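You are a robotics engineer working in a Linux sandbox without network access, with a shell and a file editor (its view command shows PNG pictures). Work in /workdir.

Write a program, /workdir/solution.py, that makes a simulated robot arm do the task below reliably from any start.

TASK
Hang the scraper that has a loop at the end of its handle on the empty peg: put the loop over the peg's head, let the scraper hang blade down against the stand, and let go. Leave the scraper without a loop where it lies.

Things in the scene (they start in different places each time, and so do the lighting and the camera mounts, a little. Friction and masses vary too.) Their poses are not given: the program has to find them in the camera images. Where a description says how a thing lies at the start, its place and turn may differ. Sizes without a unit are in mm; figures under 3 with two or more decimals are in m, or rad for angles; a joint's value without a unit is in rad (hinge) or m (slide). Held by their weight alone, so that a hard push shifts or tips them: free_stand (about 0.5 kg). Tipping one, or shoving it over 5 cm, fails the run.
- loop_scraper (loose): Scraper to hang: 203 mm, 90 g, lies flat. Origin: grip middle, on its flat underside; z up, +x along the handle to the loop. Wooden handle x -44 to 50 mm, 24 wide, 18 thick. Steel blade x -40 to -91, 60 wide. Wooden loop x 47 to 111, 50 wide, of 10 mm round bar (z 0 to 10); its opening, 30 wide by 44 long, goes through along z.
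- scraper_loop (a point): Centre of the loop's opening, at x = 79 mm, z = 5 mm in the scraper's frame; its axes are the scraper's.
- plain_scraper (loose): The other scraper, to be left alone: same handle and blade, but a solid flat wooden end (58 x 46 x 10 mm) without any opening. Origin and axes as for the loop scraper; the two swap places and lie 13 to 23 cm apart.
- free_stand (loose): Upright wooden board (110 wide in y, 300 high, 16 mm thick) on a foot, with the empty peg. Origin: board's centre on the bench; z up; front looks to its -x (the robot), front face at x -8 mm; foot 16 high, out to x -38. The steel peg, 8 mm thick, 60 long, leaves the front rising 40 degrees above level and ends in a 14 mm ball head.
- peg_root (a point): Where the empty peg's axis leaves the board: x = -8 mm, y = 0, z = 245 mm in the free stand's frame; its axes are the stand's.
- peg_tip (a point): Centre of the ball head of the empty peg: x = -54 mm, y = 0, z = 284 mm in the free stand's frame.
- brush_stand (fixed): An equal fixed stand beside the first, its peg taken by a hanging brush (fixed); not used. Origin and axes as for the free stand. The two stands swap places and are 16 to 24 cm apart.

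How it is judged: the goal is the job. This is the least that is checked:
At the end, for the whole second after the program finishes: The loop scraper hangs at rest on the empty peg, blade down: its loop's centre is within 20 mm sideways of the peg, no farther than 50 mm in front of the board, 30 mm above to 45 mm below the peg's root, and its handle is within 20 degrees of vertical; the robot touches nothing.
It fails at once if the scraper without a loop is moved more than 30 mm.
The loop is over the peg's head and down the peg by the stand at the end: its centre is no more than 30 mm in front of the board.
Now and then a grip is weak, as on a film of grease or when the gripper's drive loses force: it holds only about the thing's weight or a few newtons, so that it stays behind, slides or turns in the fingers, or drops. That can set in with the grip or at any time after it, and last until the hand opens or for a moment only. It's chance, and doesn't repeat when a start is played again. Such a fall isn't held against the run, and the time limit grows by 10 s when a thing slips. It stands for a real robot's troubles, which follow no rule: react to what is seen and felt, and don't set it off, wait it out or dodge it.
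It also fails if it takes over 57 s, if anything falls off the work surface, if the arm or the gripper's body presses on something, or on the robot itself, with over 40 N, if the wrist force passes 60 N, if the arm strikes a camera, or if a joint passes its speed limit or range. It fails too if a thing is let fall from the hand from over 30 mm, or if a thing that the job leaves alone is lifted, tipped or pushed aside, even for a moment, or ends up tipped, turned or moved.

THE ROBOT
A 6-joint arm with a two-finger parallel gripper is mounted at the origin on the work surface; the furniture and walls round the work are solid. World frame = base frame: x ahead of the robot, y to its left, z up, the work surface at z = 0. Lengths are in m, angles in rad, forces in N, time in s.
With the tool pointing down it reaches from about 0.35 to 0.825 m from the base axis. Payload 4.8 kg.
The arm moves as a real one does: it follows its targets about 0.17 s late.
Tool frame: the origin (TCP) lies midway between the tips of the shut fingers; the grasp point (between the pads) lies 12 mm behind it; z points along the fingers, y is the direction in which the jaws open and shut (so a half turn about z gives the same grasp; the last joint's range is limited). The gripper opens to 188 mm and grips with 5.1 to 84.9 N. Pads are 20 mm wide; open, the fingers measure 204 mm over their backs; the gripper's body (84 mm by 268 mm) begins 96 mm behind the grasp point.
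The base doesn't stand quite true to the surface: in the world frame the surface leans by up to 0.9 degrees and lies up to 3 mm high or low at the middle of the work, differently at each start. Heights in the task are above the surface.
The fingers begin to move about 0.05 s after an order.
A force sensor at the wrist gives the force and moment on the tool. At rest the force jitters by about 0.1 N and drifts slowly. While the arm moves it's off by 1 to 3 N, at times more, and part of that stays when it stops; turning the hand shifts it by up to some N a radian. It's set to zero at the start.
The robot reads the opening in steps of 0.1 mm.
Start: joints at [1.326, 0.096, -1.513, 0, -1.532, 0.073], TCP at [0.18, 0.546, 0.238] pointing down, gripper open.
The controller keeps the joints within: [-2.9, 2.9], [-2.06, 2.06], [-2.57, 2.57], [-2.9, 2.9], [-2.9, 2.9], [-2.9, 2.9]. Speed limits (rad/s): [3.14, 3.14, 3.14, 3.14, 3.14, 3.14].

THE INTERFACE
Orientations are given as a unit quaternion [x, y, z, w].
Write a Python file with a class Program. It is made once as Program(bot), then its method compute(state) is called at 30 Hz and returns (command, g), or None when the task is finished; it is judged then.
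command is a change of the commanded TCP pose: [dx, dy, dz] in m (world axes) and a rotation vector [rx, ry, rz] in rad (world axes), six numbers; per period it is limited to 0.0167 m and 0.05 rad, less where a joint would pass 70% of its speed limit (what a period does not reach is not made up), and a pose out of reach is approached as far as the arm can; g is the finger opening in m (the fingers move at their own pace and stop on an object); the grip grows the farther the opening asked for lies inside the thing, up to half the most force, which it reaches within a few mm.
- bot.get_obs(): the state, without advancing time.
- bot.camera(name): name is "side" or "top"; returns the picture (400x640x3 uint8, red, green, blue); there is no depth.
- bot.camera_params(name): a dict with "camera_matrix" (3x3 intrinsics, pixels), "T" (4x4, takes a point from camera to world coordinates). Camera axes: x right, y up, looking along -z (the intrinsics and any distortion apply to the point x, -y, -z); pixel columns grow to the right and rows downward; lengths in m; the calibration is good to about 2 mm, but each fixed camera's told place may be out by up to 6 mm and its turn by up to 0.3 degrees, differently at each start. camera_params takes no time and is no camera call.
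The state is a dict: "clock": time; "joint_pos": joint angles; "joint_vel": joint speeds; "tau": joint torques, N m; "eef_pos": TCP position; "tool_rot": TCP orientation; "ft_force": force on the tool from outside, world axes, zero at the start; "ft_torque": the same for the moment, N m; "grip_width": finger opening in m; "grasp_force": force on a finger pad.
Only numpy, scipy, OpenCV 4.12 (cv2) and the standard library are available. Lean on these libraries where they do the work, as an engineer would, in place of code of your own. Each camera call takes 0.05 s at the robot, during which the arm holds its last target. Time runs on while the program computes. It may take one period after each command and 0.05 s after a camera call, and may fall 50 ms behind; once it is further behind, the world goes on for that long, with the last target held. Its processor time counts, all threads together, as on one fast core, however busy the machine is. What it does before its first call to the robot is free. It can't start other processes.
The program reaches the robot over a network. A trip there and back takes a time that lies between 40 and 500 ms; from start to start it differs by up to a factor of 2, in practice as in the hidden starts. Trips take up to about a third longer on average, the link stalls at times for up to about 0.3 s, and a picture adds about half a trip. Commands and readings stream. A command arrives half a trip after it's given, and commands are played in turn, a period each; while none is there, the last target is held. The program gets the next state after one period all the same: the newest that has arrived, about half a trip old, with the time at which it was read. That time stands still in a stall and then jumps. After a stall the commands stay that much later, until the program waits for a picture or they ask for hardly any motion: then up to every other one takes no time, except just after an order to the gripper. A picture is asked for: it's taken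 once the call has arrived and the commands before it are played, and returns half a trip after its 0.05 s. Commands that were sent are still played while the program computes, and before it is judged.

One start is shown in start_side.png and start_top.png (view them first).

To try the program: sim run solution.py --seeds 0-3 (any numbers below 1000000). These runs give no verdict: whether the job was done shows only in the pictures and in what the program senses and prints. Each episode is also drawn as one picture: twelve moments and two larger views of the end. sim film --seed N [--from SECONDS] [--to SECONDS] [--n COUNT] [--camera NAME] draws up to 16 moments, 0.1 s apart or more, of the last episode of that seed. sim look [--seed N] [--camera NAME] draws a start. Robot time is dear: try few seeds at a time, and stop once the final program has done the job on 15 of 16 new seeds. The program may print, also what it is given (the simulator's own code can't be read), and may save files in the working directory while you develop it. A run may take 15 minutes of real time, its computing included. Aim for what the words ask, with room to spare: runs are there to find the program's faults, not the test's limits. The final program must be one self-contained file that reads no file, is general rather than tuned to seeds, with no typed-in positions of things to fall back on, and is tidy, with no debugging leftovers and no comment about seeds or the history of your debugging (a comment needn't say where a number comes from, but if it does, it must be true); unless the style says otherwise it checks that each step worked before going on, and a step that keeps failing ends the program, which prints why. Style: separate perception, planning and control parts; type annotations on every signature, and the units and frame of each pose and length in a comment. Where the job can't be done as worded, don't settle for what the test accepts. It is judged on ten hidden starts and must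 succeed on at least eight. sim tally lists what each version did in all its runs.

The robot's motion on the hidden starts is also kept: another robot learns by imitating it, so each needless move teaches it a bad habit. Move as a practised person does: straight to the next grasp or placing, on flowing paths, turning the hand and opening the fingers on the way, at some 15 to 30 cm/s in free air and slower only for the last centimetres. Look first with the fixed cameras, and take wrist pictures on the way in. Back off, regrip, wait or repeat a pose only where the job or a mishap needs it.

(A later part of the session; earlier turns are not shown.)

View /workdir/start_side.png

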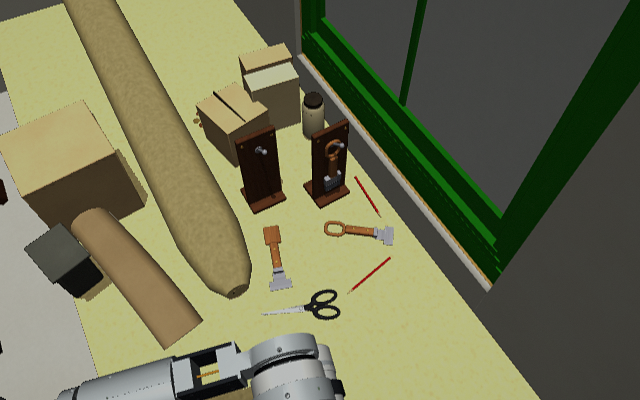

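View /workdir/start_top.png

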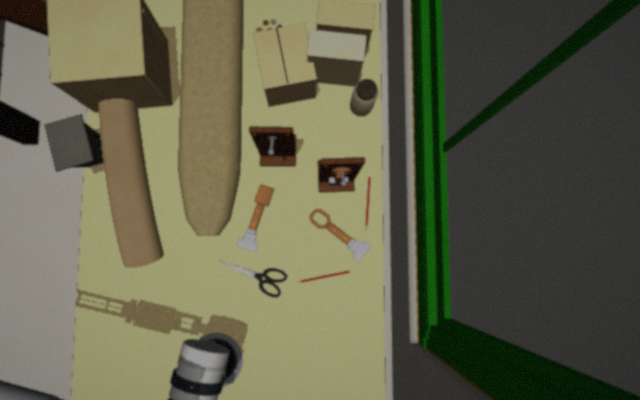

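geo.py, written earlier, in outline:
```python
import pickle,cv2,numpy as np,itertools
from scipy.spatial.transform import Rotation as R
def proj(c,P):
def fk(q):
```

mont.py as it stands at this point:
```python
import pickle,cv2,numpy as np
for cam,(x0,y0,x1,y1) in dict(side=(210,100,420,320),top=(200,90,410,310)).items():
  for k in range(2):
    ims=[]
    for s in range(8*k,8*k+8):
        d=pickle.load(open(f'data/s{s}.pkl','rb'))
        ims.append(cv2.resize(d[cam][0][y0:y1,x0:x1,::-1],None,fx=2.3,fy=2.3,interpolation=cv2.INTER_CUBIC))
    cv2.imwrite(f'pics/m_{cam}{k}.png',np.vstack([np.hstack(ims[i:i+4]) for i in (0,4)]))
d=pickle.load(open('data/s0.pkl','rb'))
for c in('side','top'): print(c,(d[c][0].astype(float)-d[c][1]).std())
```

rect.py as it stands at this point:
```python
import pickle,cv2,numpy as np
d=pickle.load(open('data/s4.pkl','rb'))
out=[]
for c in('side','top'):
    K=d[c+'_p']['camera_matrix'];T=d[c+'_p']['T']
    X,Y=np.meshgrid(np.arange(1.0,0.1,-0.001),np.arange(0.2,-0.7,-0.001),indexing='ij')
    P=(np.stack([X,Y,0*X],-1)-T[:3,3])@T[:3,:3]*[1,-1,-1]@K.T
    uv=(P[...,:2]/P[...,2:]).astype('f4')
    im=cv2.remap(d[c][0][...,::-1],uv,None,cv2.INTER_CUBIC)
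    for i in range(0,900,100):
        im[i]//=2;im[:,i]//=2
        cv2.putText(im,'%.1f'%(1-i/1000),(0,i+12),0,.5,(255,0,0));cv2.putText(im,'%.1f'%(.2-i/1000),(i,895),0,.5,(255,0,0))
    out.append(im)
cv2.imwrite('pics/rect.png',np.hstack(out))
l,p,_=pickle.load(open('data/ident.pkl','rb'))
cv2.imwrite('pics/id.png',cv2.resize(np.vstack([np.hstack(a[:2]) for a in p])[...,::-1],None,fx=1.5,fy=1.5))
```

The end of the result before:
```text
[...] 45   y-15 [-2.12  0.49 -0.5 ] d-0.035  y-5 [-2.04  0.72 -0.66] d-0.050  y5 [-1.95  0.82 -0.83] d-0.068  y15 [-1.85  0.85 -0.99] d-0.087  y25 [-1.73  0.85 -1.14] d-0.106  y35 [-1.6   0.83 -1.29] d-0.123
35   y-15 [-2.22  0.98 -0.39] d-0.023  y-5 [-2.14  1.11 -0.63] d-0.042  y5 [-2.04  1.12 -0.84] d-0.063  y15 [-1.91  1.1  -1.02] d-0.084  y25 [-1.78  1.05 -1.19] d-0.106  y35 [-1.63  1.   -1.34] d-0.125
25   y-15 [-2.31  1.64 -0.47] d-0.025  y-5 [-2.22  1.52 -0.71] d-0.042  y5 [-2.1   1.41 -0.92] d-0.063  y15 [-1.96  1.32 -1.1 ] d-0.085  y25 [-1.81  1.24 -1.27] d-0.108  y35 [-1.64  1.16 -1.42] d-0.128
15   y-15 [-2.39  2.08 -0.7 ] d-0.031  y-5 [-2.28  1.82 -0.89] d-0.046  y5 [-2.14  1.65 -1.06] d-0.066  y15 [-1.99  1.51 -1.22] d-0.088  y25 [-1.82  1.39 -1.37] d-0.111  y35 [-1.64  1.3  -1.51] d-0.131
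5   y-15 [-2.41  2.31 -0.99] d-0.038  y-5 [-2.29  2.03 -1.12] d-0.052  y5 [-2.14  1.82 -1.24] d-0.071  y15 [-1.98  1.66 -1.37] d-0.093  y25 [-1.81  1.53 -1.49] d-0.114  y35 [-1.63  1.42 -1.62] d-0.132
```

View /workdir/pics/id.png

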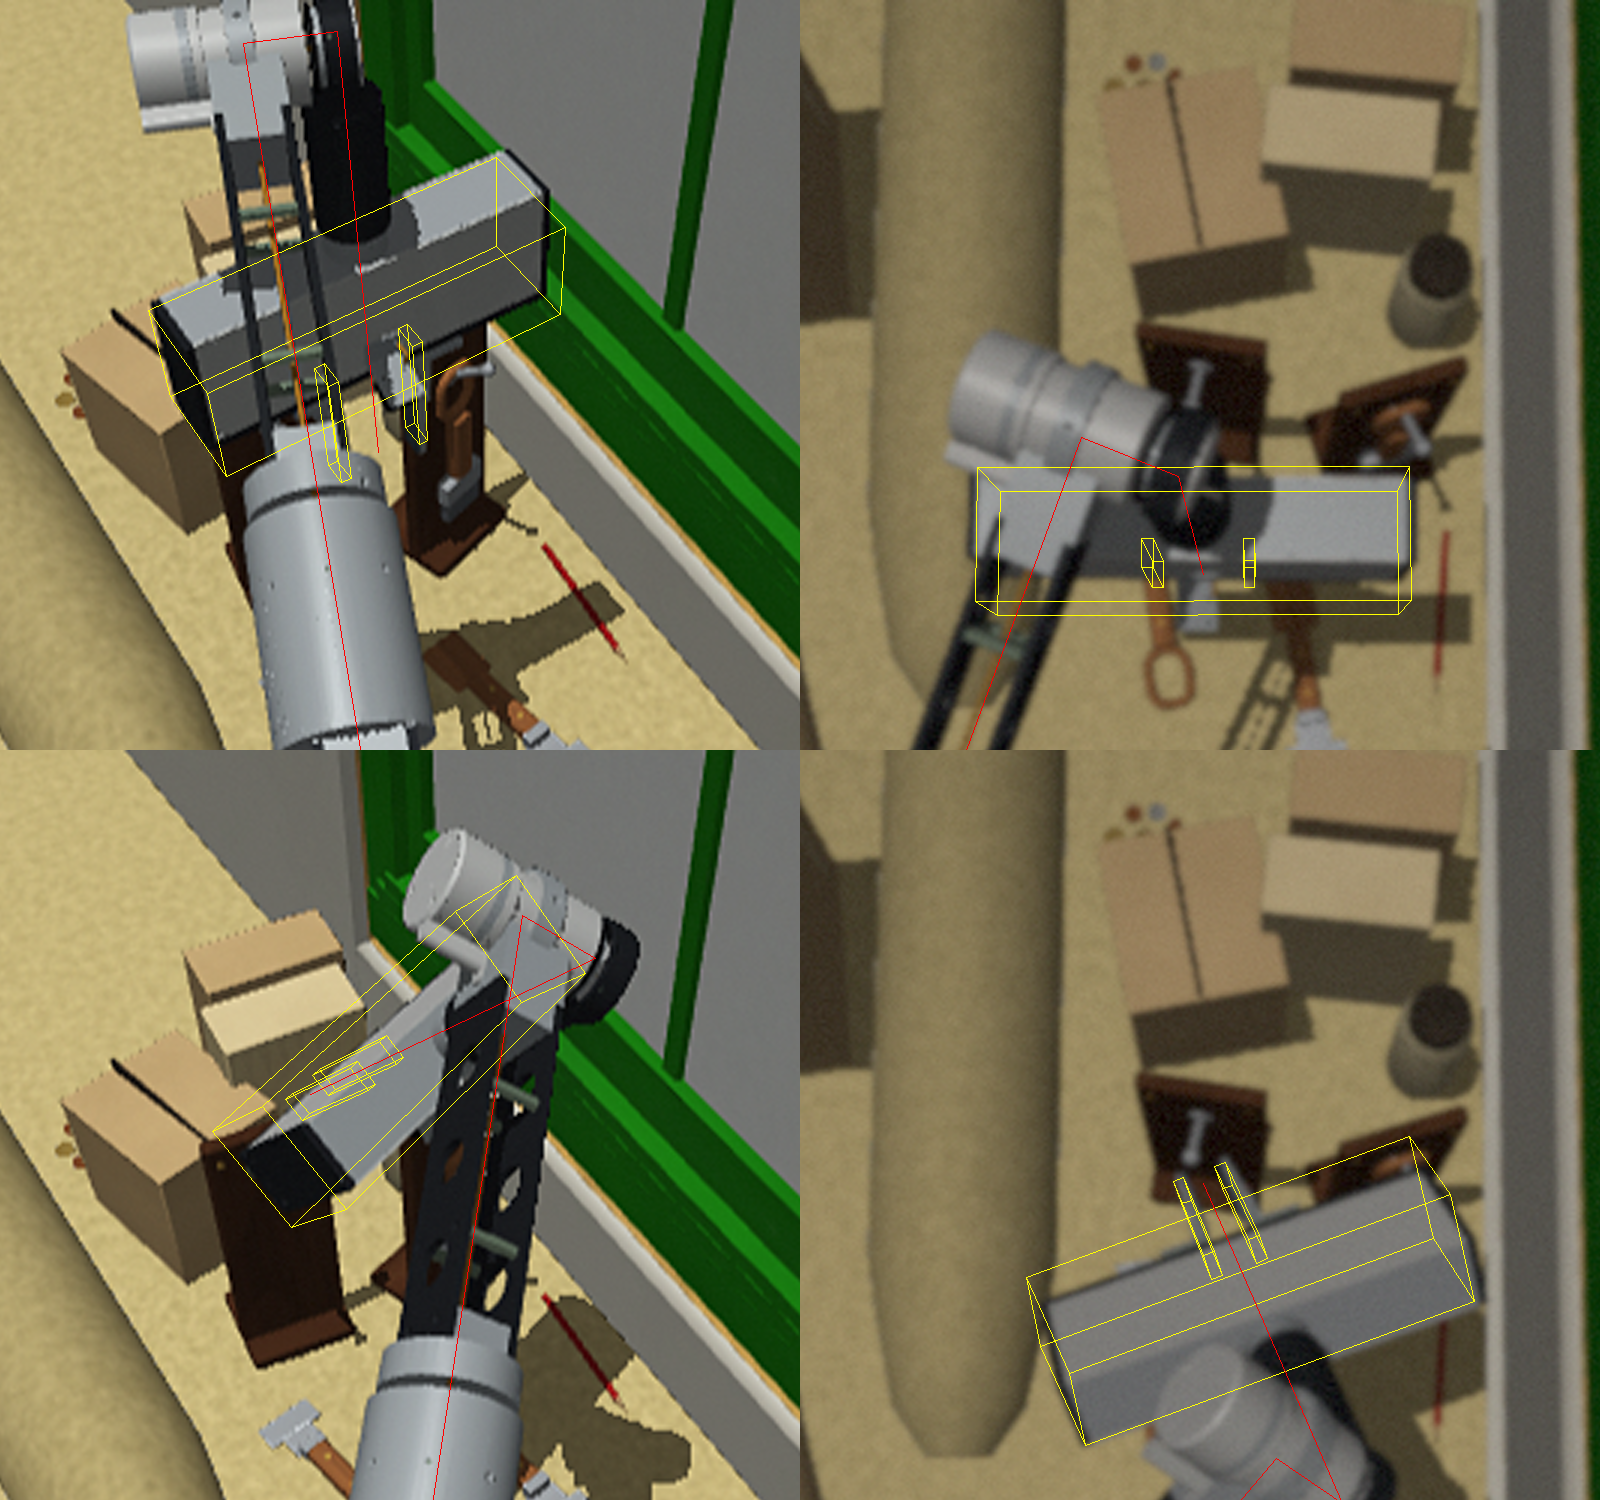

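```bash
cd /workdir; cat > rect.py <<'E'
import pickle,cv2,numpy as np
from geo import proj
D=[pickle.load(open(f'data/s{s}.pkl','rb')) for s in range(16)]
out=[]
for c in('side','top'):
    X,Y=np.meshgrid(np.arange(1.0,0.0,-0.001),np.arange(0.7,-0.8,-0.001),indexing='ij')
    im=np.mean([cv2.remap(d[c][0][...,::-1],proj(d[c+'_p'],np.stack([X,Y,0*X],-1)).astype('f4'),None,cv2.INTER_CUBIC) for d in D],0).astype('u1')
    print(np.mean([d[c+'_p']['T'][:3,3] for d in D],0))
    for i in range(0,1500,100):
        im[i%1000]=0;im[:,i]//=2
        cv2.putText(im,'%.1f'%(1-i/1000),(0,i+12),0,.5,(255,0,0));cv2.putText(im,'%.1f'%(.7-i/1000),(i,795),0,.5,(255,0,0))
    out.append(im[:800])
cv2.imwrite('pics/rect.png',np.vstack(out))
d=D[8]
cv2.imwrite('pics/z.png',cv2.resize(np.hstack([d['side'][0][100:280,220:390,::-1],D[1]['side'][0][100:280,220:350,::-1]]),None,fx=6,fy=6,interpolation=cv2.INTER_NEAREST))
E
python3 rect.py
```

View /workdir/pics/rect.png

View /workdir/pics/z.png

```text
[-0.19  0.1   1.28]
[ 0.29 -0.27  1.49]
```

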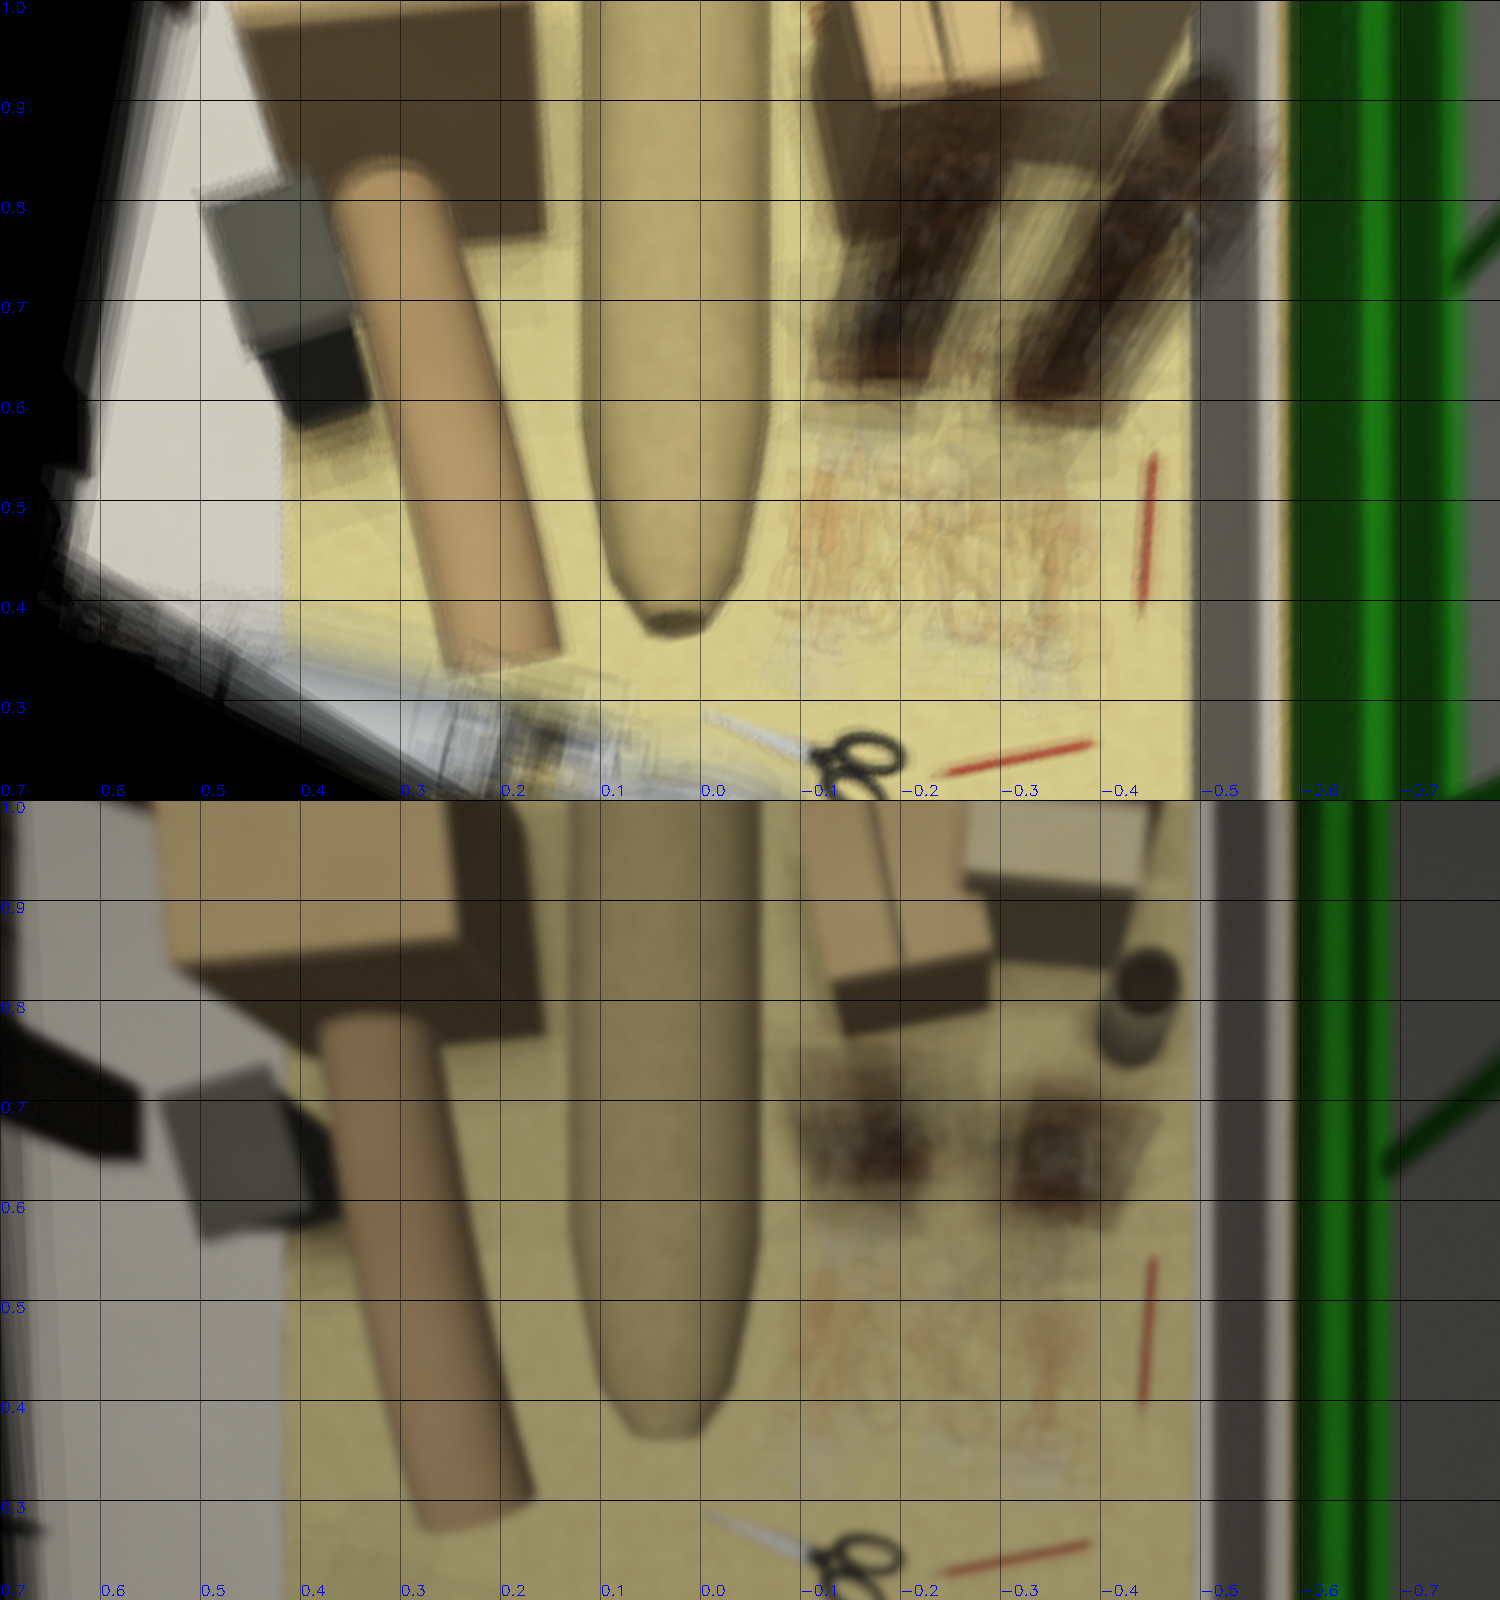

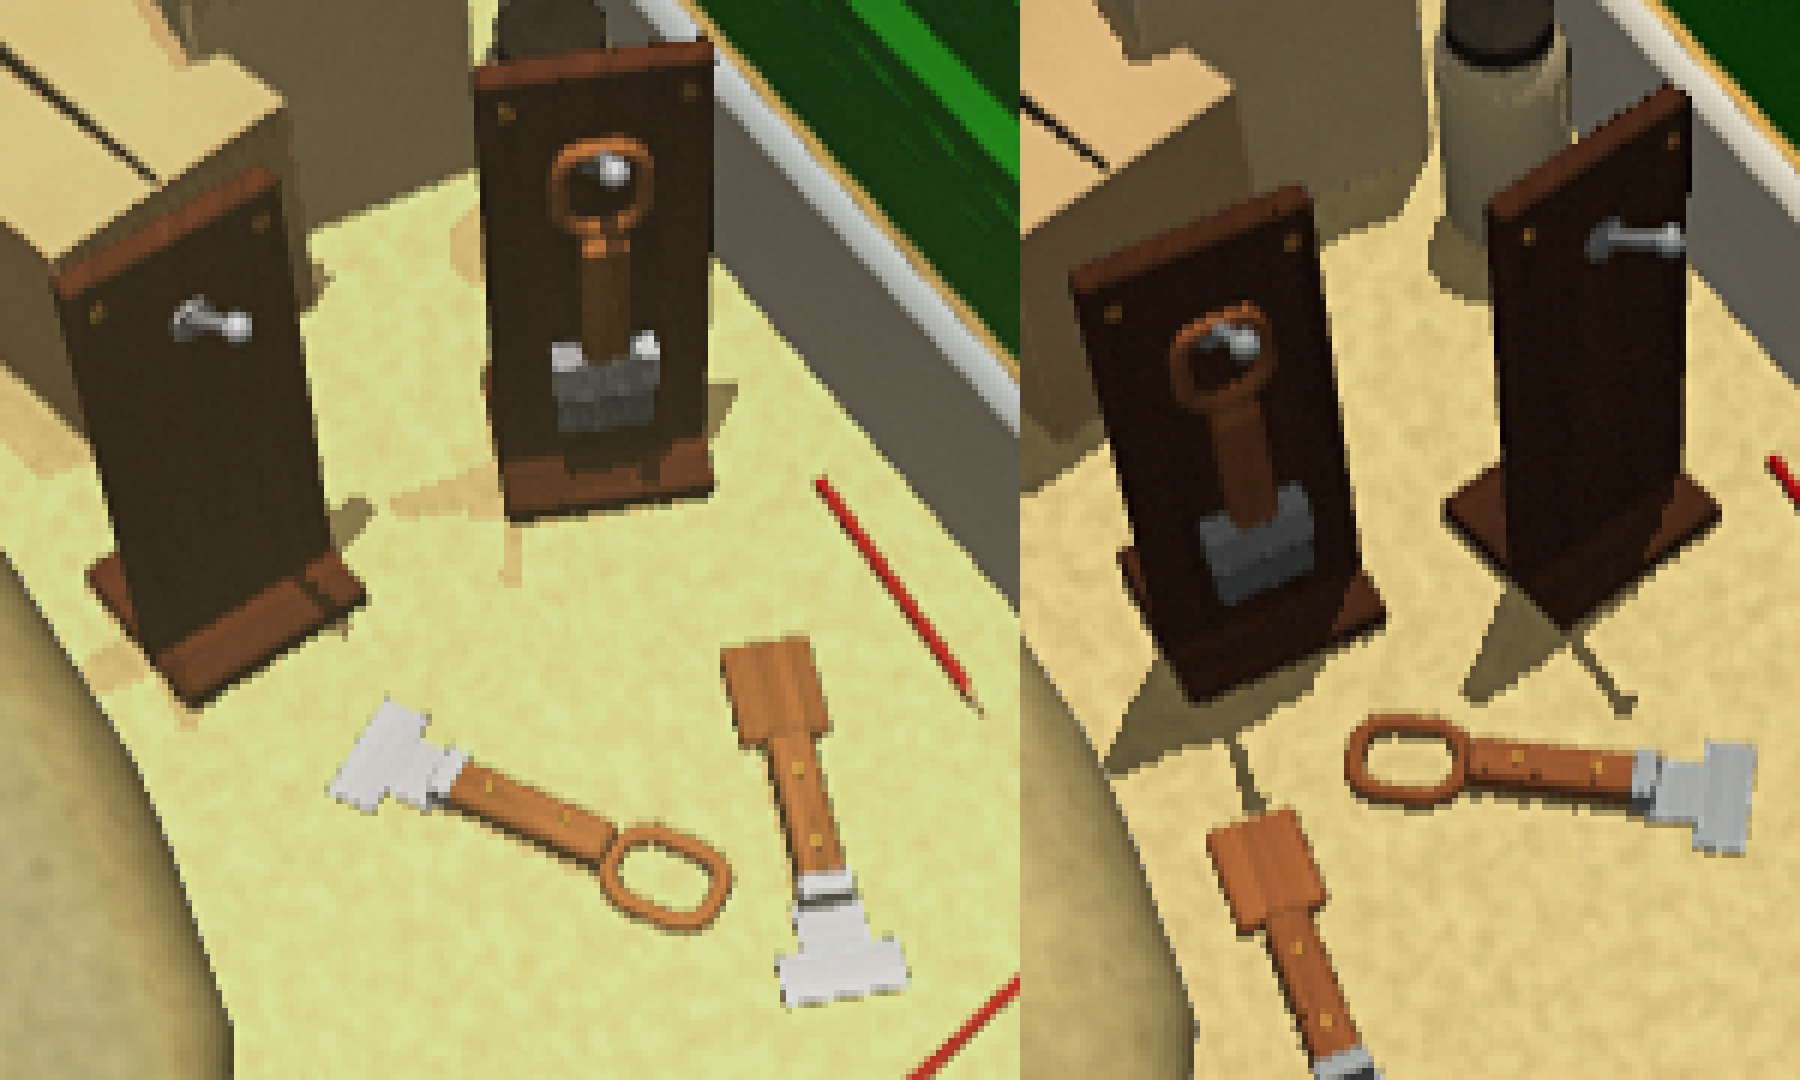

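```bash
cd /workdir; mkdir -p src; cat > src/a.py <<'E'
"""Hang the scraper with the loop on the empty peg.

Parts: models (shapes, arm kinematics), perception, planning, control, and the job itself.

Lengths are in m, angles in rad, forces in N and times in s unless a comment says otherwise.
A pose is a 4x4 matrix that takes points from a thing's own frame to the world (base) frame,
unless a comment names another frame. Pixels are (column, row).
"""
from __future__ import annotations

import itertools
from typing import Any, Callable, Generator, NamedTuple, Optional, Sequence

import cv2
import numpy as np
from scipy.interpolate import BPoly
from scipy.ndimage import map_coordinates
from scipy.optimize import least_squares
from scipy.spatial.transform import Rotation

Array = np.ndarray
Solid = list[Array]                       # convex parts, each its corner points (n x 3, m)
Command = tuple[Array, float]             # TCP step (m, rad; world axes), finger opening (m)
Steps = Generator[Command, None, Any]     # an action that yields one command per period


class Failure(Exception):
    """A step cannot be done; the message says why."""


# ======================================================================================
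# Models
# ======================================================================================

def pose(position: Sequence[float] = (0, 0, 0), yaw: float = 0.0, pitch: float = 0.0) -> Array:
    """Pose at `position` (m, parent frame), turned about z and then about its own y."""
    cy, sy, cp, sp = np.cos(yaw), np.sin(yaw), np.cos(pitch), np.sin(pitch)
    return np.array([[cy * cp, -sy, cy * sp, position[0]],
                     [sy * cp, cy, sy * sp, position[1]],
                     [-sp, 0.0, cp, position[2]],
                     [0.0, 0.0, 0.0, 1.0]])


def apply(frame: Array, points: Array) -> Array:
    """Take points (... x 3, m) from `frame` to its parent frame."""
    return points @ frame[:3, :3].T + frame[:3, 3]


def placed(frame: Array, solid: Solid) -> Solid:
    """Take a solid from `frame` to its parent frame."""
    return [apply(frame, part) for part in solid]


def pose_step(start: Array, goal: Array) -> Array:
    """Shift (m) and rotation vector (rad) from one pose to another, in world axes."""
    turn = Rotation.from_matrix(goal[:3, :3] @ start[:3, :3].T).as_rotvec()
    return np.concatenate([goal[:3, 3] - start[:3, 3], turn])


def grid(*axes: Sequence[float]) -> Array:
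    """All combinations of the axes' values, as rows. Three pairs give the corners of a box."""
    return np.stack(np.meshgrid(*axes, indexing="ij"), -1).reshape(-1, len(axes)).astype(float)


def rod(start: Array, end: Array, radius: float) -> Array:
    """Points on the hull of a round bar with round ends (m, in the frame of its ends)."""
    directions = grid(*[(-1, 0, 1)] * 3)
    directions = directions[directions.any(axis=1)]
    ball = radius * directions / np.linalg.norm(directions, axis=1, keepdims=True)
    return np.vstack([start + ball, end + ball])


def loop_line(count: int) -> Array:
    """Points along the middle of the loop's bar, a rounded oblong (m, scraper frame)."""
    angle = np.linspace(0, 2 * np.pi, count, endpoint=False)
    circle = np.stack([np.cos(angle), np.sin(angle), 0 * angle], 1)
    return LOOP_CENTRE + np.sign(circle) * np.abs(circle) ** 0.75 * LOOP_HALF


# Scraper (m, scraper frame).
LOOP_CENTRE = np.array([0.079, 0.0, 0.005])
LOOP_HALF = np.array([0.027, 0.020, 0.0])         # from the centre to the middle of the bar
BAR_RADIUS = 0.005
HANDLE_WIDTH, HANDLE_THICKNESS = 0.024, 0.018
LOOP_LINE = loop_line(12)
LOOP = [rod(a, b, BAR_RADIUS) for a, b in zip(LOOP_LINE, np.roll(LOOP_LINE, 1, axis=0))]
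HANDLE = grid((-0.033, 0.050), (-0.012, 0.012), (0.002, 0.016))     # the bare wood
WOOD = LOOP + [HANDLE]
PLAIN_WOOD = [grid((0.050, 0.108), (-0.023, 0.023), (0, 0.010)), HANDLE]
STEEL = [grid((-0.091, -0.066), (-0.030, 0.030), (0, 0.003)),
         grid((-0.066, -0.044), (-0.018, 0.018), (0, 0.003)),
         grid((-0.044, -0.033), (-0.013, 0.013), (0, 0.018))]
SCRAPER_BOUNDS = grid((-0.091, 0.111), (-0.030, 0.030), (0, HANDLE_THICKNESS))

# Stand (m, stand frame).
PEG_ROOT = np.array([-0.008, 0.0, 0.245])
PEG_TIP = np.array([-0.054, 0.0, 0.284])
PEG_RADIUS, PEG_RISE = 0.004, np.radians(40)
STAND = [grid((-0.008, 0.008), (-0.055, 0.055), (0, 0.300)),
         grid((-0.038, 0.048), (-0.055, 0.055), (0, 0.016))]
PEG = [rod(PEG_ROOT, PEG_TIP, PEG_RADIUS), rod(PEG_TIP, PEG_TIP, 0.007),
       PEG_ROOT + rod(np.zeros(3), np.zeros(3), 0.010) * (0.2, 1, 1)]    # bar, head, flange
PEG_BOUNDS = grid((-0.061, -0.008), (-0.010, 0.010), (0.240, 0.291))
BRUSH_BOUNDS = grid((-0.040, -0.008), (-0.030, 0.030), (0.060, 0.270))

# Arm: each joint's axis, and the offset (m) to the next joint in the frame that it turns.
JOINT_AXES = np.array([[0, 0, 1], [0, 1, 0], [0, -1, 0], [0, 0, 1], [0, -1, 0], [0, 0, 1.0]])
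LINK_OFFSETS = np.array([[0, 0.01076, 0.24389], [0, 0, 0.38630], [0, 0, 0.53671],
                         [0, -0.05265, 0], [0, 0, 0.36917], [0, 0, 0]])
JOINT_ZEROS = np.array([0, 0, 0, 0, 0, np.pi])
JOINT_LIMITS = np.array([2.9, 2.06, 2.57, 2.9, 2.9, 2.9])
START_JOINTS = np.array([1.326, 0.096, -1.513, 0.0, -1.532, 0.073])

# Hand (m, tool frame): the gripper's body, the bracket on its side, and the neck to the wrist.
HAND = [grid((-0.030, 0.030), (-0.134, 0.134), (-0.200, -0.108)),
        grid((-0.058, -0.030), (-0.020, 0.020), (-0.160, -0.108)),
        grid((-0.028, 0.028), (-0.028, 0.028), (-0.400, -0.200))]
FINGERS = [grid((-0.010, 0.010), (side * 0.012, side * 0.021), (-0.108, 0)) for side in (-1, 1)]
# Elbow, forearm and wrist: the joint whose frame carries the part, and its shape there (m).
ARM_PARTS = [(2, rod(np.array([0, -0.03, 0]), np.array([0, 0.08, 0]), 0.070)),
             (2, rod(np.zeros(3), np.array([0, 0, 0.27]), 0.045)),
             (3, rod(np.array([0, 0, -0.27]), np.zeros(3), 0.032)),
             (3, rod(np.array([0, -0.045, 0]), np.array([0, 0.050, 0]), 0.042))]


def joint_frames(joints: Array) -> list[Array]:
    """World pose of the frame that each joint turns; the last one is the tool frame."""
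    frames, frame, offset = [], np.eye(4), np.zeros(3)
    for axis, angle, link in zip(JOINT_AXES, joints + JOINT_ZEROS, LINK_OFFSETS):
        frame = frame @ pose(offset, axis[2] * angle, axis[1] * angle)
        frames.append(frame)
        offset = link
    return frames


def tool_pose(joints: Array) -> Array:
    """World pose of the TCP at these joint angles."""
    return joint_frames(joints)[-1]


def solve_joints(goal: Array, guess: Array) -> Optional[Array]:
    """Joint angles near `guess` for a world TCP pose, clear of limits and wrist singularity."""
    joints = guess.copy()
    for _ in range(25):
        frames = np.array(joint_frames(joints))
        error = pose_step(frames[-1], goal)
        if np.abs(error).max() < 5e-5:
            joints[5] = (joints[5] + np.pi) % (2 * np.pi) - np.pi
            usable = np.all(np.abs(joints) < JOINT_LIMITS - 0.06) and joints[4] < -0.3
            return joints if usable else None
        axes = np.einsum("nij,nj->ni", frames[:, :3, :3], JOINT_AXES)
        jacobian = np.hstack([np.cross(axes, frames[-1, :3, 3] - frames[:, :3, 3]), axes]).T
        step = np.linalg.solve(jacobian.T @ jacobian + 1e-5 * np.eye(6), jacobian.T @ error)
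        joints += step * min(1.0, 0.5 / np.abs(step[:5]).max(initial=1e-9))
    return None


def arm_solid(joints: Array) -> Solid:
    """The arm from the elbow to the fingertips (m, world frame)."""
    frames = joint_frames(joints)
    return [apply(frames[i], part) for i, part in ARM_PARTS] + placed(frames[-1], HAND + FINGERS)


# ======================================================================================
# Perception
# ======================================================================================

CELL = 0.004                                      # m, cell size of the bench maps
BENCH_X = np.arange(0.12, 0.86, CELL)             # m, world: the part of the bench searched
BENCH_Y = np.arange(-0.56, 0.12, CELL)
BENCH_CELLS = grid(BENCH_X, BENCH_Y, [0]).reshape(len(BENCH_X), len(BENCH_Y), 3)


class Camera:
    """A fixed pinhole camera; `shift` (pixels) corrects its told pose round the work."""

    def __init__(self, params: dict[str, Array]) -> None:
        to_camera = np.linalg.inv(params["T"])[:3]
        self.matrix = np.asarray(params["camera_matrix"]) @ np.diag([1, -1, -1]) @ to_camera
        self.shift = np.zeros(2)

    def project(self, points: Array) -> Array:
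        """Pixels of world points (... x 3, m)."""
        rays = points @ self.matrix[:, :3].T + self.matrix[:, 3]
        return rays[..., :2] / rays[..., 2:] + self.shift

    def cover(self, solid: Solid, corner: Sequence[int] = (0, 0),
              size: Sequence[int] = (640, 400), fine: int = 1) -> Array:
        """Share of each pixel of a window that a world solid covers, drawn `fine` times larger."""
        canvas = np.zeros((size[1] * fine, size[0] * fine), np.uint8)
        for part in solid:
            pixels = (self.project(part) - corner + 0.5) * fine - 0.5
            hull = cv2.convexHull(np.round(pixels * 16).astype(np.int32))
            cv2.fillConvexPoly(canvas, hull, 255, shift=4)
        canvas = cv2.resize(canvas, (int(size[0]), int(size[1])), interpolation=cv2.INTER_AREA)
        return canvas.astype(np.float32) / 255


def sample(image: Array, pixels: Array) -> Array:
    """Values of a one-channel image at pixels (n x 2), interpolated."""
    return map_coordinates(image, pixels.T[::-1], order=1, mode="nearest")


def ramp(values: Array, low: float, high: float) -> Array:
    """Soft threshold: 0 up to `low`, 1 from `high` on."""
    return np.clip((values - float(low)) / float(high - low), 0, 1)


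def outlines(image: Array) -> Array:
    """High-pass filter: positive just inside a bright shape, negative just outside."""
    return image - cv2.GaussianBlur(image, (0, 0), 2.0)


class View:
    """One picture, as maps from 0 to 1 of what each pixel looks like.

    Colours are taken relative to the bench's, which cancels the lighting's tint and strength.
    """

    def __init__(self, camera: Camera, picture: Array, joints: Array,
                 first: Optional[View] = None) -> None:
        self.camera = camera
        if first is None:
            pixels = camera.project(BENCH_CELLS[::4, ::4]).astype(np.float32)
            colours = cv2.remap(picture, pixels, None, cv2.INTER_NEAREST).reshape(-1, 3)
            lit = colours[:, 1] >= np.median(colours[:, 1])
            self.bench_colour = np.median(colours[lit], axis=0).astype(np.float32)
        else:
            self.bench_colour = first.bench_colour
        self.red, self.green, self.blue = cv2.split(picture / self.bench_colour)
        redness = np.log((self.red + 0.03) / (self.green + 0.03))
        self.in_sight = 1 - camera.cover(arm_solid(joints))
        self.wood = ramp(redness, 0.08, 0.35)
        self.steel = ramp(np.log((self.blue + 0.03) / (self.green + 0.03)), 0.1, 0.35)
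        self.dark_wood = ramp(2 * redness - np.log(self.green + 0.03), 0.9, 1.7)

    def from_above(self, image: Array, height: float) -> Array:
        """One of this view's maps, resampled on the bench cells at a world height (m)."""
        pixels = self.camera.project(BENCH_CELLS + (0, 0, height)).astype(np.float32)
        return cv2.remap(image, pixels, None, cv2.INTER_LINEAR)


class Match:
    """How well a world solid's outline fits `edges` when shifted by up to `reach` pixels.

    A score is 1 for a sharp and complete outline and 0 for none.
    """

    def __init__(self, camera: Camera, edges: Array, solid: Solid, reach: int) -> None:
        pixels = camera.project(np.vstack(solid))
        corner = np.floor(pixels.min(axis=0)).astype(int) - 4
        size = np.ceil(pixels.max(axis=0)).astype(int) + 5 - corner
        shape = camera.cover(solid, corner, size, fine=4)
        window = cv2.getRectSubPix(edges, (size + 2 * reach).tolist(),
                                   (corner + (size - 1) / 2).tolist())
        self.reach = reach
        self.scores = cv2.matchTemplate(window, shape, cv2.TM_CCORR)
        self.scores /= np.sum(shape * outlines(shape))

    def score(self, shifts: Array) -> Array:
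        """Scores of shifts (n x 2, pixels)."""
        return map_coordinates(self.scores, (shifts + self.reach).T[::-1], order=2, mode="nearest")

    def best(self) -> tuple[Array, float]:
        """The best shift (pixels) and its score."""
        steps = np.linspace(-0.7, 0.7, 15)
        shifts = np.array(cv2.minMaxLoc(self.scores)[3]) - self.reach + grid(steps, steps)
        scores = self.score(shifts)
        return shifts[scores.argmax()], float(scores.max())


def triangulate(cameras: Sequence[Camera], pixels: Sequence[Array], guess: Array) -> Array:
    """World point (m) at the height of `guess` that the cameras see nearest to `pixels`."""
    def misses(xy: Array) -> Array:
        point = np.append(xy, guess[2])
        return np.concatenate([c.project(point) - p for c, p in zip(cameras, pixels)])
    return np.append(least_squares(misses, guess[:2], method="lm").x, guess[2])


def fit_on_bench(cameras: Sequence[Camera], edges: Sequence[Array], solid: Solid, guess: Array,
                 turns: Array, reach: int) -> Array:
    """Refine the world pose `guess` of a thing on the bench, trying each of `turns` (rad)."""
    tries = []
    for turn in turns:
        frame = guess @ pose(yaw=turn)
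        fits = [Match(c, e, placed(frame, solid), reach).best() for c, e in zip(cameras, edges)]
        tries.append((sum(score for _, score in fits), frame, fits))
    _, frame, fits = max(tries, key=lambda entry: entry[0])
    pixels = [c.project(frame[:3, 3]) + shift for c, (shift, _) in zip(cameras, fits)]
    frame[:3, 3] = triangulate(cameras, pixels, frame[:3, 3])
    return frame


def board_values(view: View, image: Array, stand: Array, across: Sequence[float]) -> Array:
    """Values of a map on a stand's front below the peg, at the given y (m, stand frame)."""
    points = grid([PEG_ROOT[0]], across, np.linspace(0.07, 0.20, 14))
    return sample(image, view.camera.project(apply(stand, points)))


def find_stands(views: Sequence[View]) -> tuple[Array, Array]:
    """World poses of the stand with the empty peg and of the one with the brush."""
    heights = np.linspace(0.01, 0.29, 6)
    upright = np.mean([np.minimum(*[v.from_above(v.dark_wood, z) for v in views])
                       for z in heights], axis=0)
    boards = cv2.blur(upright, (round(0.11 / CELL), round(0.02 / CELL)))
    cameras, edges = [v.camera for v in views], [outlines(v.dark_wood) for v in views]
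    stands = []
    for _ in range(2):
        _, score, _, cell = cv2.minMaxLoc(boards)
        if score < 0.35:
            raise Failure("the two stands are not both in view")
        cv2.circle(boards, cell, round(0.12 / CELL), 0, -1)
        stand = pose(BENCH_CELLS[cell[::-1]])
        stand = fit_on_bench(cameras, edges, STAND, stand, np.radians(np.arange(-40, 41, 8)), 14)
        stands.append(fit_on_bench(cameras, edges, STAND, stand, np.radians(np.arange(-5, 6)), 6))
    across = np.linspace(-0.035, 0.035, 9)
    free, taken = sorted(stands, key=lambda s: board_values(views[0], views[0].green, s, across).std())
    return free, taken


def register_on_peg(views: Sequence[View], stand: Array) -> Array:
    """Refine the stand's world pose by its peg, and shift both cameras to agree on the peg."""
    tip, pixels = apply(stand, PEG_TIP), []
    for view in views:
        board = np.median(board_values(view, view.blue, stand, (-0.03, 0, 0.03)))
        on_board = cv2.erode(view.camera.cover(placed(stand, STAND)), np.ones((3, 3), np.uint8))
        bright = ramp(view.blue - board, 0.05, 0.45) * (view.blue > view.red) * on_board
        shift, score = Match(view.camera, outlines(bright), placed(stand, PEG), 6).best()
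        if score < 0.25:
            raise Failure("the empty peg is not in view")
        pixels.append(view.camera.project(tip) + shift)
    seen = triangulate([v.camera for v in views], pixels, tip)
    for view, pixel in zip(views, pixels):
        view.camera.shift += pixel - view.camera.project(seen)
    return pose(seen - tip) @ stand


def plan_view_kernel(solid: Solid, yaw: float) -> Array:
    """Filter for the bench maps that answers 1 where the solid lies with this heading."""
    half = round(0.125 / CELL)
    canvas = np.zeros((2 * half + 1, 2 * half + 1), np.uint8)
    for part in placed(pose(yaw=yaw), solid):
        cells = np.round((part[:, 1::-1] / CELL + half) * 16).astype(np.int32)
        cv2.fillConvexPoly(canvas, cv2.convexHull(cells), 1, shift=4)
    shape = cv2.GaussianBlur(canvas.astype(np.float32), (0, 0), 0.8)
    kernel = shape - cv2.GaussianBlur(shape, (0, 0), 3.0)
    return kernel / np.sum(kernel * shape)


HEADINGS = np.radians(np.arange(0, 360, 7.5))
SCRAPER_KERNELS = [[plan_view_kernel(solid, yaw) for solid in (WOOD, PLAIN_WOOD, STEEL)]
                   for yaw in HEADINGS]


def find_scrapers(views: Sequence[View], stands: Sequence[Array]
                  ) -> tuple[Optional[Array], Optional[Array]]:
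    """World poses of the loop scraper and the plain one, each None unless seen lying flat."""
    boards = [part for stand in stands for part in placed(stand, STAND)]
    clear = [v.in_sight * (1 - cv2.dilate(v.camera.cover(boards), np.ones((5, 5), np.uint8)))
             for v in views]
    weight = sum(v.from_above(c, 0.008) for v, c in zip(views, clear)) + 1e-3
    wood = sum(v.from_above(v.wood * c, 0.008) for v, c in zip(views, clear)) / weight
    steel = sum(v.from_above(v.steel * c, 0.008) for v, c in zip(views, clear)) / weight
    scores = np.array([
        0.75 * cv2.filter2D(wood, -1, (loop + plain) / 2, borderType=cv2.BORDER_CONSTANT)
        + 0.25 * cv2.filter2D(steel, -1, blade, borderType=cv2.BORDER_CONSTANT)
        for loop, plain, blade in SCRAPER_KERNELS])
    opening = LOOP_CENTRE + grid((-0.010, 0, 0.010), (-0.005, 0, 0.005), [0])
    found: dict[bool, Array] = {}
    for _ in range(2):
        heading, row, column = np.unravel_index(scores.argmax(), scores.shape)
        if scores[heading, row, column] < 0.45:
            break
        frame = pose(BENCH_CELLS[row, column], HEADINGS[heading])
        local = apply(np.linalg.inv(frame), BENCH_CELLS)
        scores[:, (np.abs(local[..., 0]) < 0.11) & (np.abs(local[..., 1]) < 0.03)] = 0
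        end = apply(frame, np.vstack([LOOP_LINE, opening]))
        useful = [(v, c) for v, c in zip(views, clear)
                  if sample(c, v.camera.project(end)).mean() > 0.8]
        if not useful:
            continue
        has_loop = bool(np.mean([sample(v.wood, v.camera.project(apply(frame, opening)))
                                 for v, _ in useful]) < 0.5)
        frame = fit_on_bench([v.camera for v, _ in useful],
                             [outlines(v.wood) * c for v, c in useful],
                             WOOD if has_loop else PLAIN_WOOD, frame,
                             np.radians(np.arange(-6, 7)), 5)
        found.setdefault(has_loop, frame)
    return found.get(True), found.get(False)


E
cat > tp.py <<'E'
import sys,pickle,time,cv2,numpy as np
cv2.setNumThreads(1)
sys.path.insert(0,'src');from a import *
np.set_printoptions(precision=3,suppress=True,linewidth=200)
ims={0:[],1:[]}
yaw=lambda T:round(np.degrees(np.arctan2(T[1,0],T[0,0])))
for s in range(16):
    d=pickle.load(open(f'data/s{s}.pkl','rb'));t=time.process_time()
    V=[View(Camera(d[c+'_p']),d[c][0],START_JOINTS) for c in('side','top')]
    f,b=find_stands(V)
    sil=[Match(v.camera,outlines(v.dark_wood),placed(f,STAND),6).best()[0]+v.camera.project(apply(f,PEG_TIP)) for v in V]
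    f=register_on_peg(V,f);t1=time.process_time()
    l,p=find_scrapers(V,(f,b))
    print(s,f[:2,3],yaw(f),b[:2,3],yaw(b),'L',l[:2,3],yaw(l),'shift',np.r_[V[0].camera.shift,V[1].camera.shift].round(1),'peg-sil',np.concatenate([v.camera.project(apply(f,PEG_TIP))-a for v,a in zip(V,sil)]).round(1),'%.2f %.2f'%(t1-t,time.process_time()-t1))
    for i,c in enumerate(('side','top')):
        im=cv2.resize(d[c][0][100:300,220:400,::-1],None,fx=4,fy=4,interpolation=cv2.INTER_CUBIC)
        for so,col in((placed(f,STAND),(0,255,0)),(placed(f,PEG),(0,0,255)),(placed(b,STAND),(255,0,0)),(placed(l,WOOD+STEEL),(255,0,0)),(placed(p,PLAIN_WOOD),(0,0,255))):
            m=V[i].camera; K=Camera(d[c+'_p']);K.matrix=np.diag([4,4,1])@m.matrix;K.shift=m.shift*4+1.5
            cv2.drawContours(im,cv2.findContours(K.cover(so,(880,400),(720,800)).astype('u1'),cv2.RETR_LIST,1)[0],-1,col,1)
        ims[i].append(im)
cv2.imwrite('pics/p.png',np.vstack([np.hstack([ims[i][s] for s in(1,6,11)]) for i in(0,1)]))
E
OMP_NUM_THREADS=1 python3 tp.py
```

View /workdir/pics/p.png

```text
0 [ 0.652 -0.216] -10 [ 0.62 -0.38] 21 L [ 0.471 -0.164] -172 shift [ 0.1  2.4  0.9 -1.6] peg-sil [ 0.6 -0.3 -1.3 -1.6] 0.14 0.22
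1 [ 0.554 -0.347] 11 [ 0.605 -0.177] -6 L [ 0.434 -0.255] 49 shift [ 1.3 -1.6 -1.6  0.3] peg-sil [-0.8  0.   1.5 -0.6] 0.12 0.21
2 [ 0.607 -0.165] -7 [ 0.592 -0.325] -15 L [ 0.402 -0.239] -2 shift [-1.   0.2  1.   0.3] peg-sil [ 0.8  0.3 -0.8  2.2] 0.10 0.21
3 [ 0.632 -0.34 ] 6 [ 0.631 -0.173] 9 L [ 0.463 -0.255] -172 shift [-0.3 -0.4  0.2  0.4] peg-sil [-0.7  1.4  1.3 -2. ] 0.11 0.21
4 [ 0.599 -0.159] -8 [ 0.631 -0.321] 15 L [ 0.397 -0.386] -177 shift [-0.1 -0.6 -0.1  0.5] peg-sil [ 0.3 -0.2 -2.8 -1.1] 0.11 0.21
5 [ 0.608 -0.349] -2 [ 0.639 -0.174] -22 L [ 0.486 -0.12 ] 161 shift [-0.5 -0.4  0.3  0.5] peg-sil [ 0.6 -0.1  1.1  1.8] 0.10 0.22
6 [ 0.608 -0.215] -3 [ 0.644 -0.37 ] -7 L [ 0.465 -0.294] -108 shift [-0.9 -0.8  0.4  0.9] peg-sil [ 0.4 -0.4 -2.3 -1.4] 0.10 0.21
7 [ 0.626 -0.352] -2 [ 0.659 -0.173] 1 L [ 0.467 -0.224] 152 shift [-0.7  0.1  0.6  0.3] peg-sil [0.1 0.3 0.4 2.8] 0.11 0.22
8 [ 0.637 -0.164] 6 [ 0.617 -0.374] -24 L [ 0.454 -0.223] -149 shift [ 1.3 -0.8 -1.5 -0.1] peg-sil [-0.3  0.1 -2.4 -0.7] 0.12 0.23
9 [ 0.606 -0.319] 7 [ 0.667 -0.144] 0 L [ 0.493 -0.177] 174 shift [-0.9  3.   1.8 -1.6] peg-sil [-0.8  0.4 -1.3 -0.6] 0.12 0.22
10 [ 0.571 -0.184] -8 [ 0.614 -0.367] -14 L [ 0.454 -0.324] 158 shift [-1.1  0.7  1.2 -0. ] peg-sil [ 0.7 -1.3 -1.  -1.5] 0.11 0.21
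11 [ 0.642 -0.202] -8 [ 0.563 -0.357] 13 L [ 0.351 -0.301] -90 shift [-2.2 -2.6  1.   2.6] peg-sil [-0.3  1.1 -2.2  1.8] 0.10 0.21
12 [ 0.61  -0.368] -5 [ 0.647 -0.191] 1 L [ 0.521 -0.178] -112 shift [-0.5 -0.5  0.2  0.6] peg-sil [-0.1  0.9  2.6 -1.5] 0.11 0.22
13 [ 0.617 -0.37 ] 0 [ 0.668 -0.228] 0 L [ 0.501 -0.193] -171 shift [ 1.1  1.4 -0.4 -1.4] peg-sil [-0.7  0.2  1.2 -0.2] 0.12 0.23
14 [ 0.633 -0.316] 10 [ 0.657 -0.15 ] 4 L [ 0.44  -0.246] 3 shift [ 0.5 -1.2 -0.8  0.5] peg-sil [-0.7  1.8  1.1 -1.9] 0.10 0.22
15 [ 0.656 -0.226] -7 [ 0.517 -0.305] 13 L [ 0.373 -0.273] -103 shift [ 0.6  1.  -0.1 -0.9] peg-sil [1.1 0.  2.5 1.7] 0.10 0.21
```

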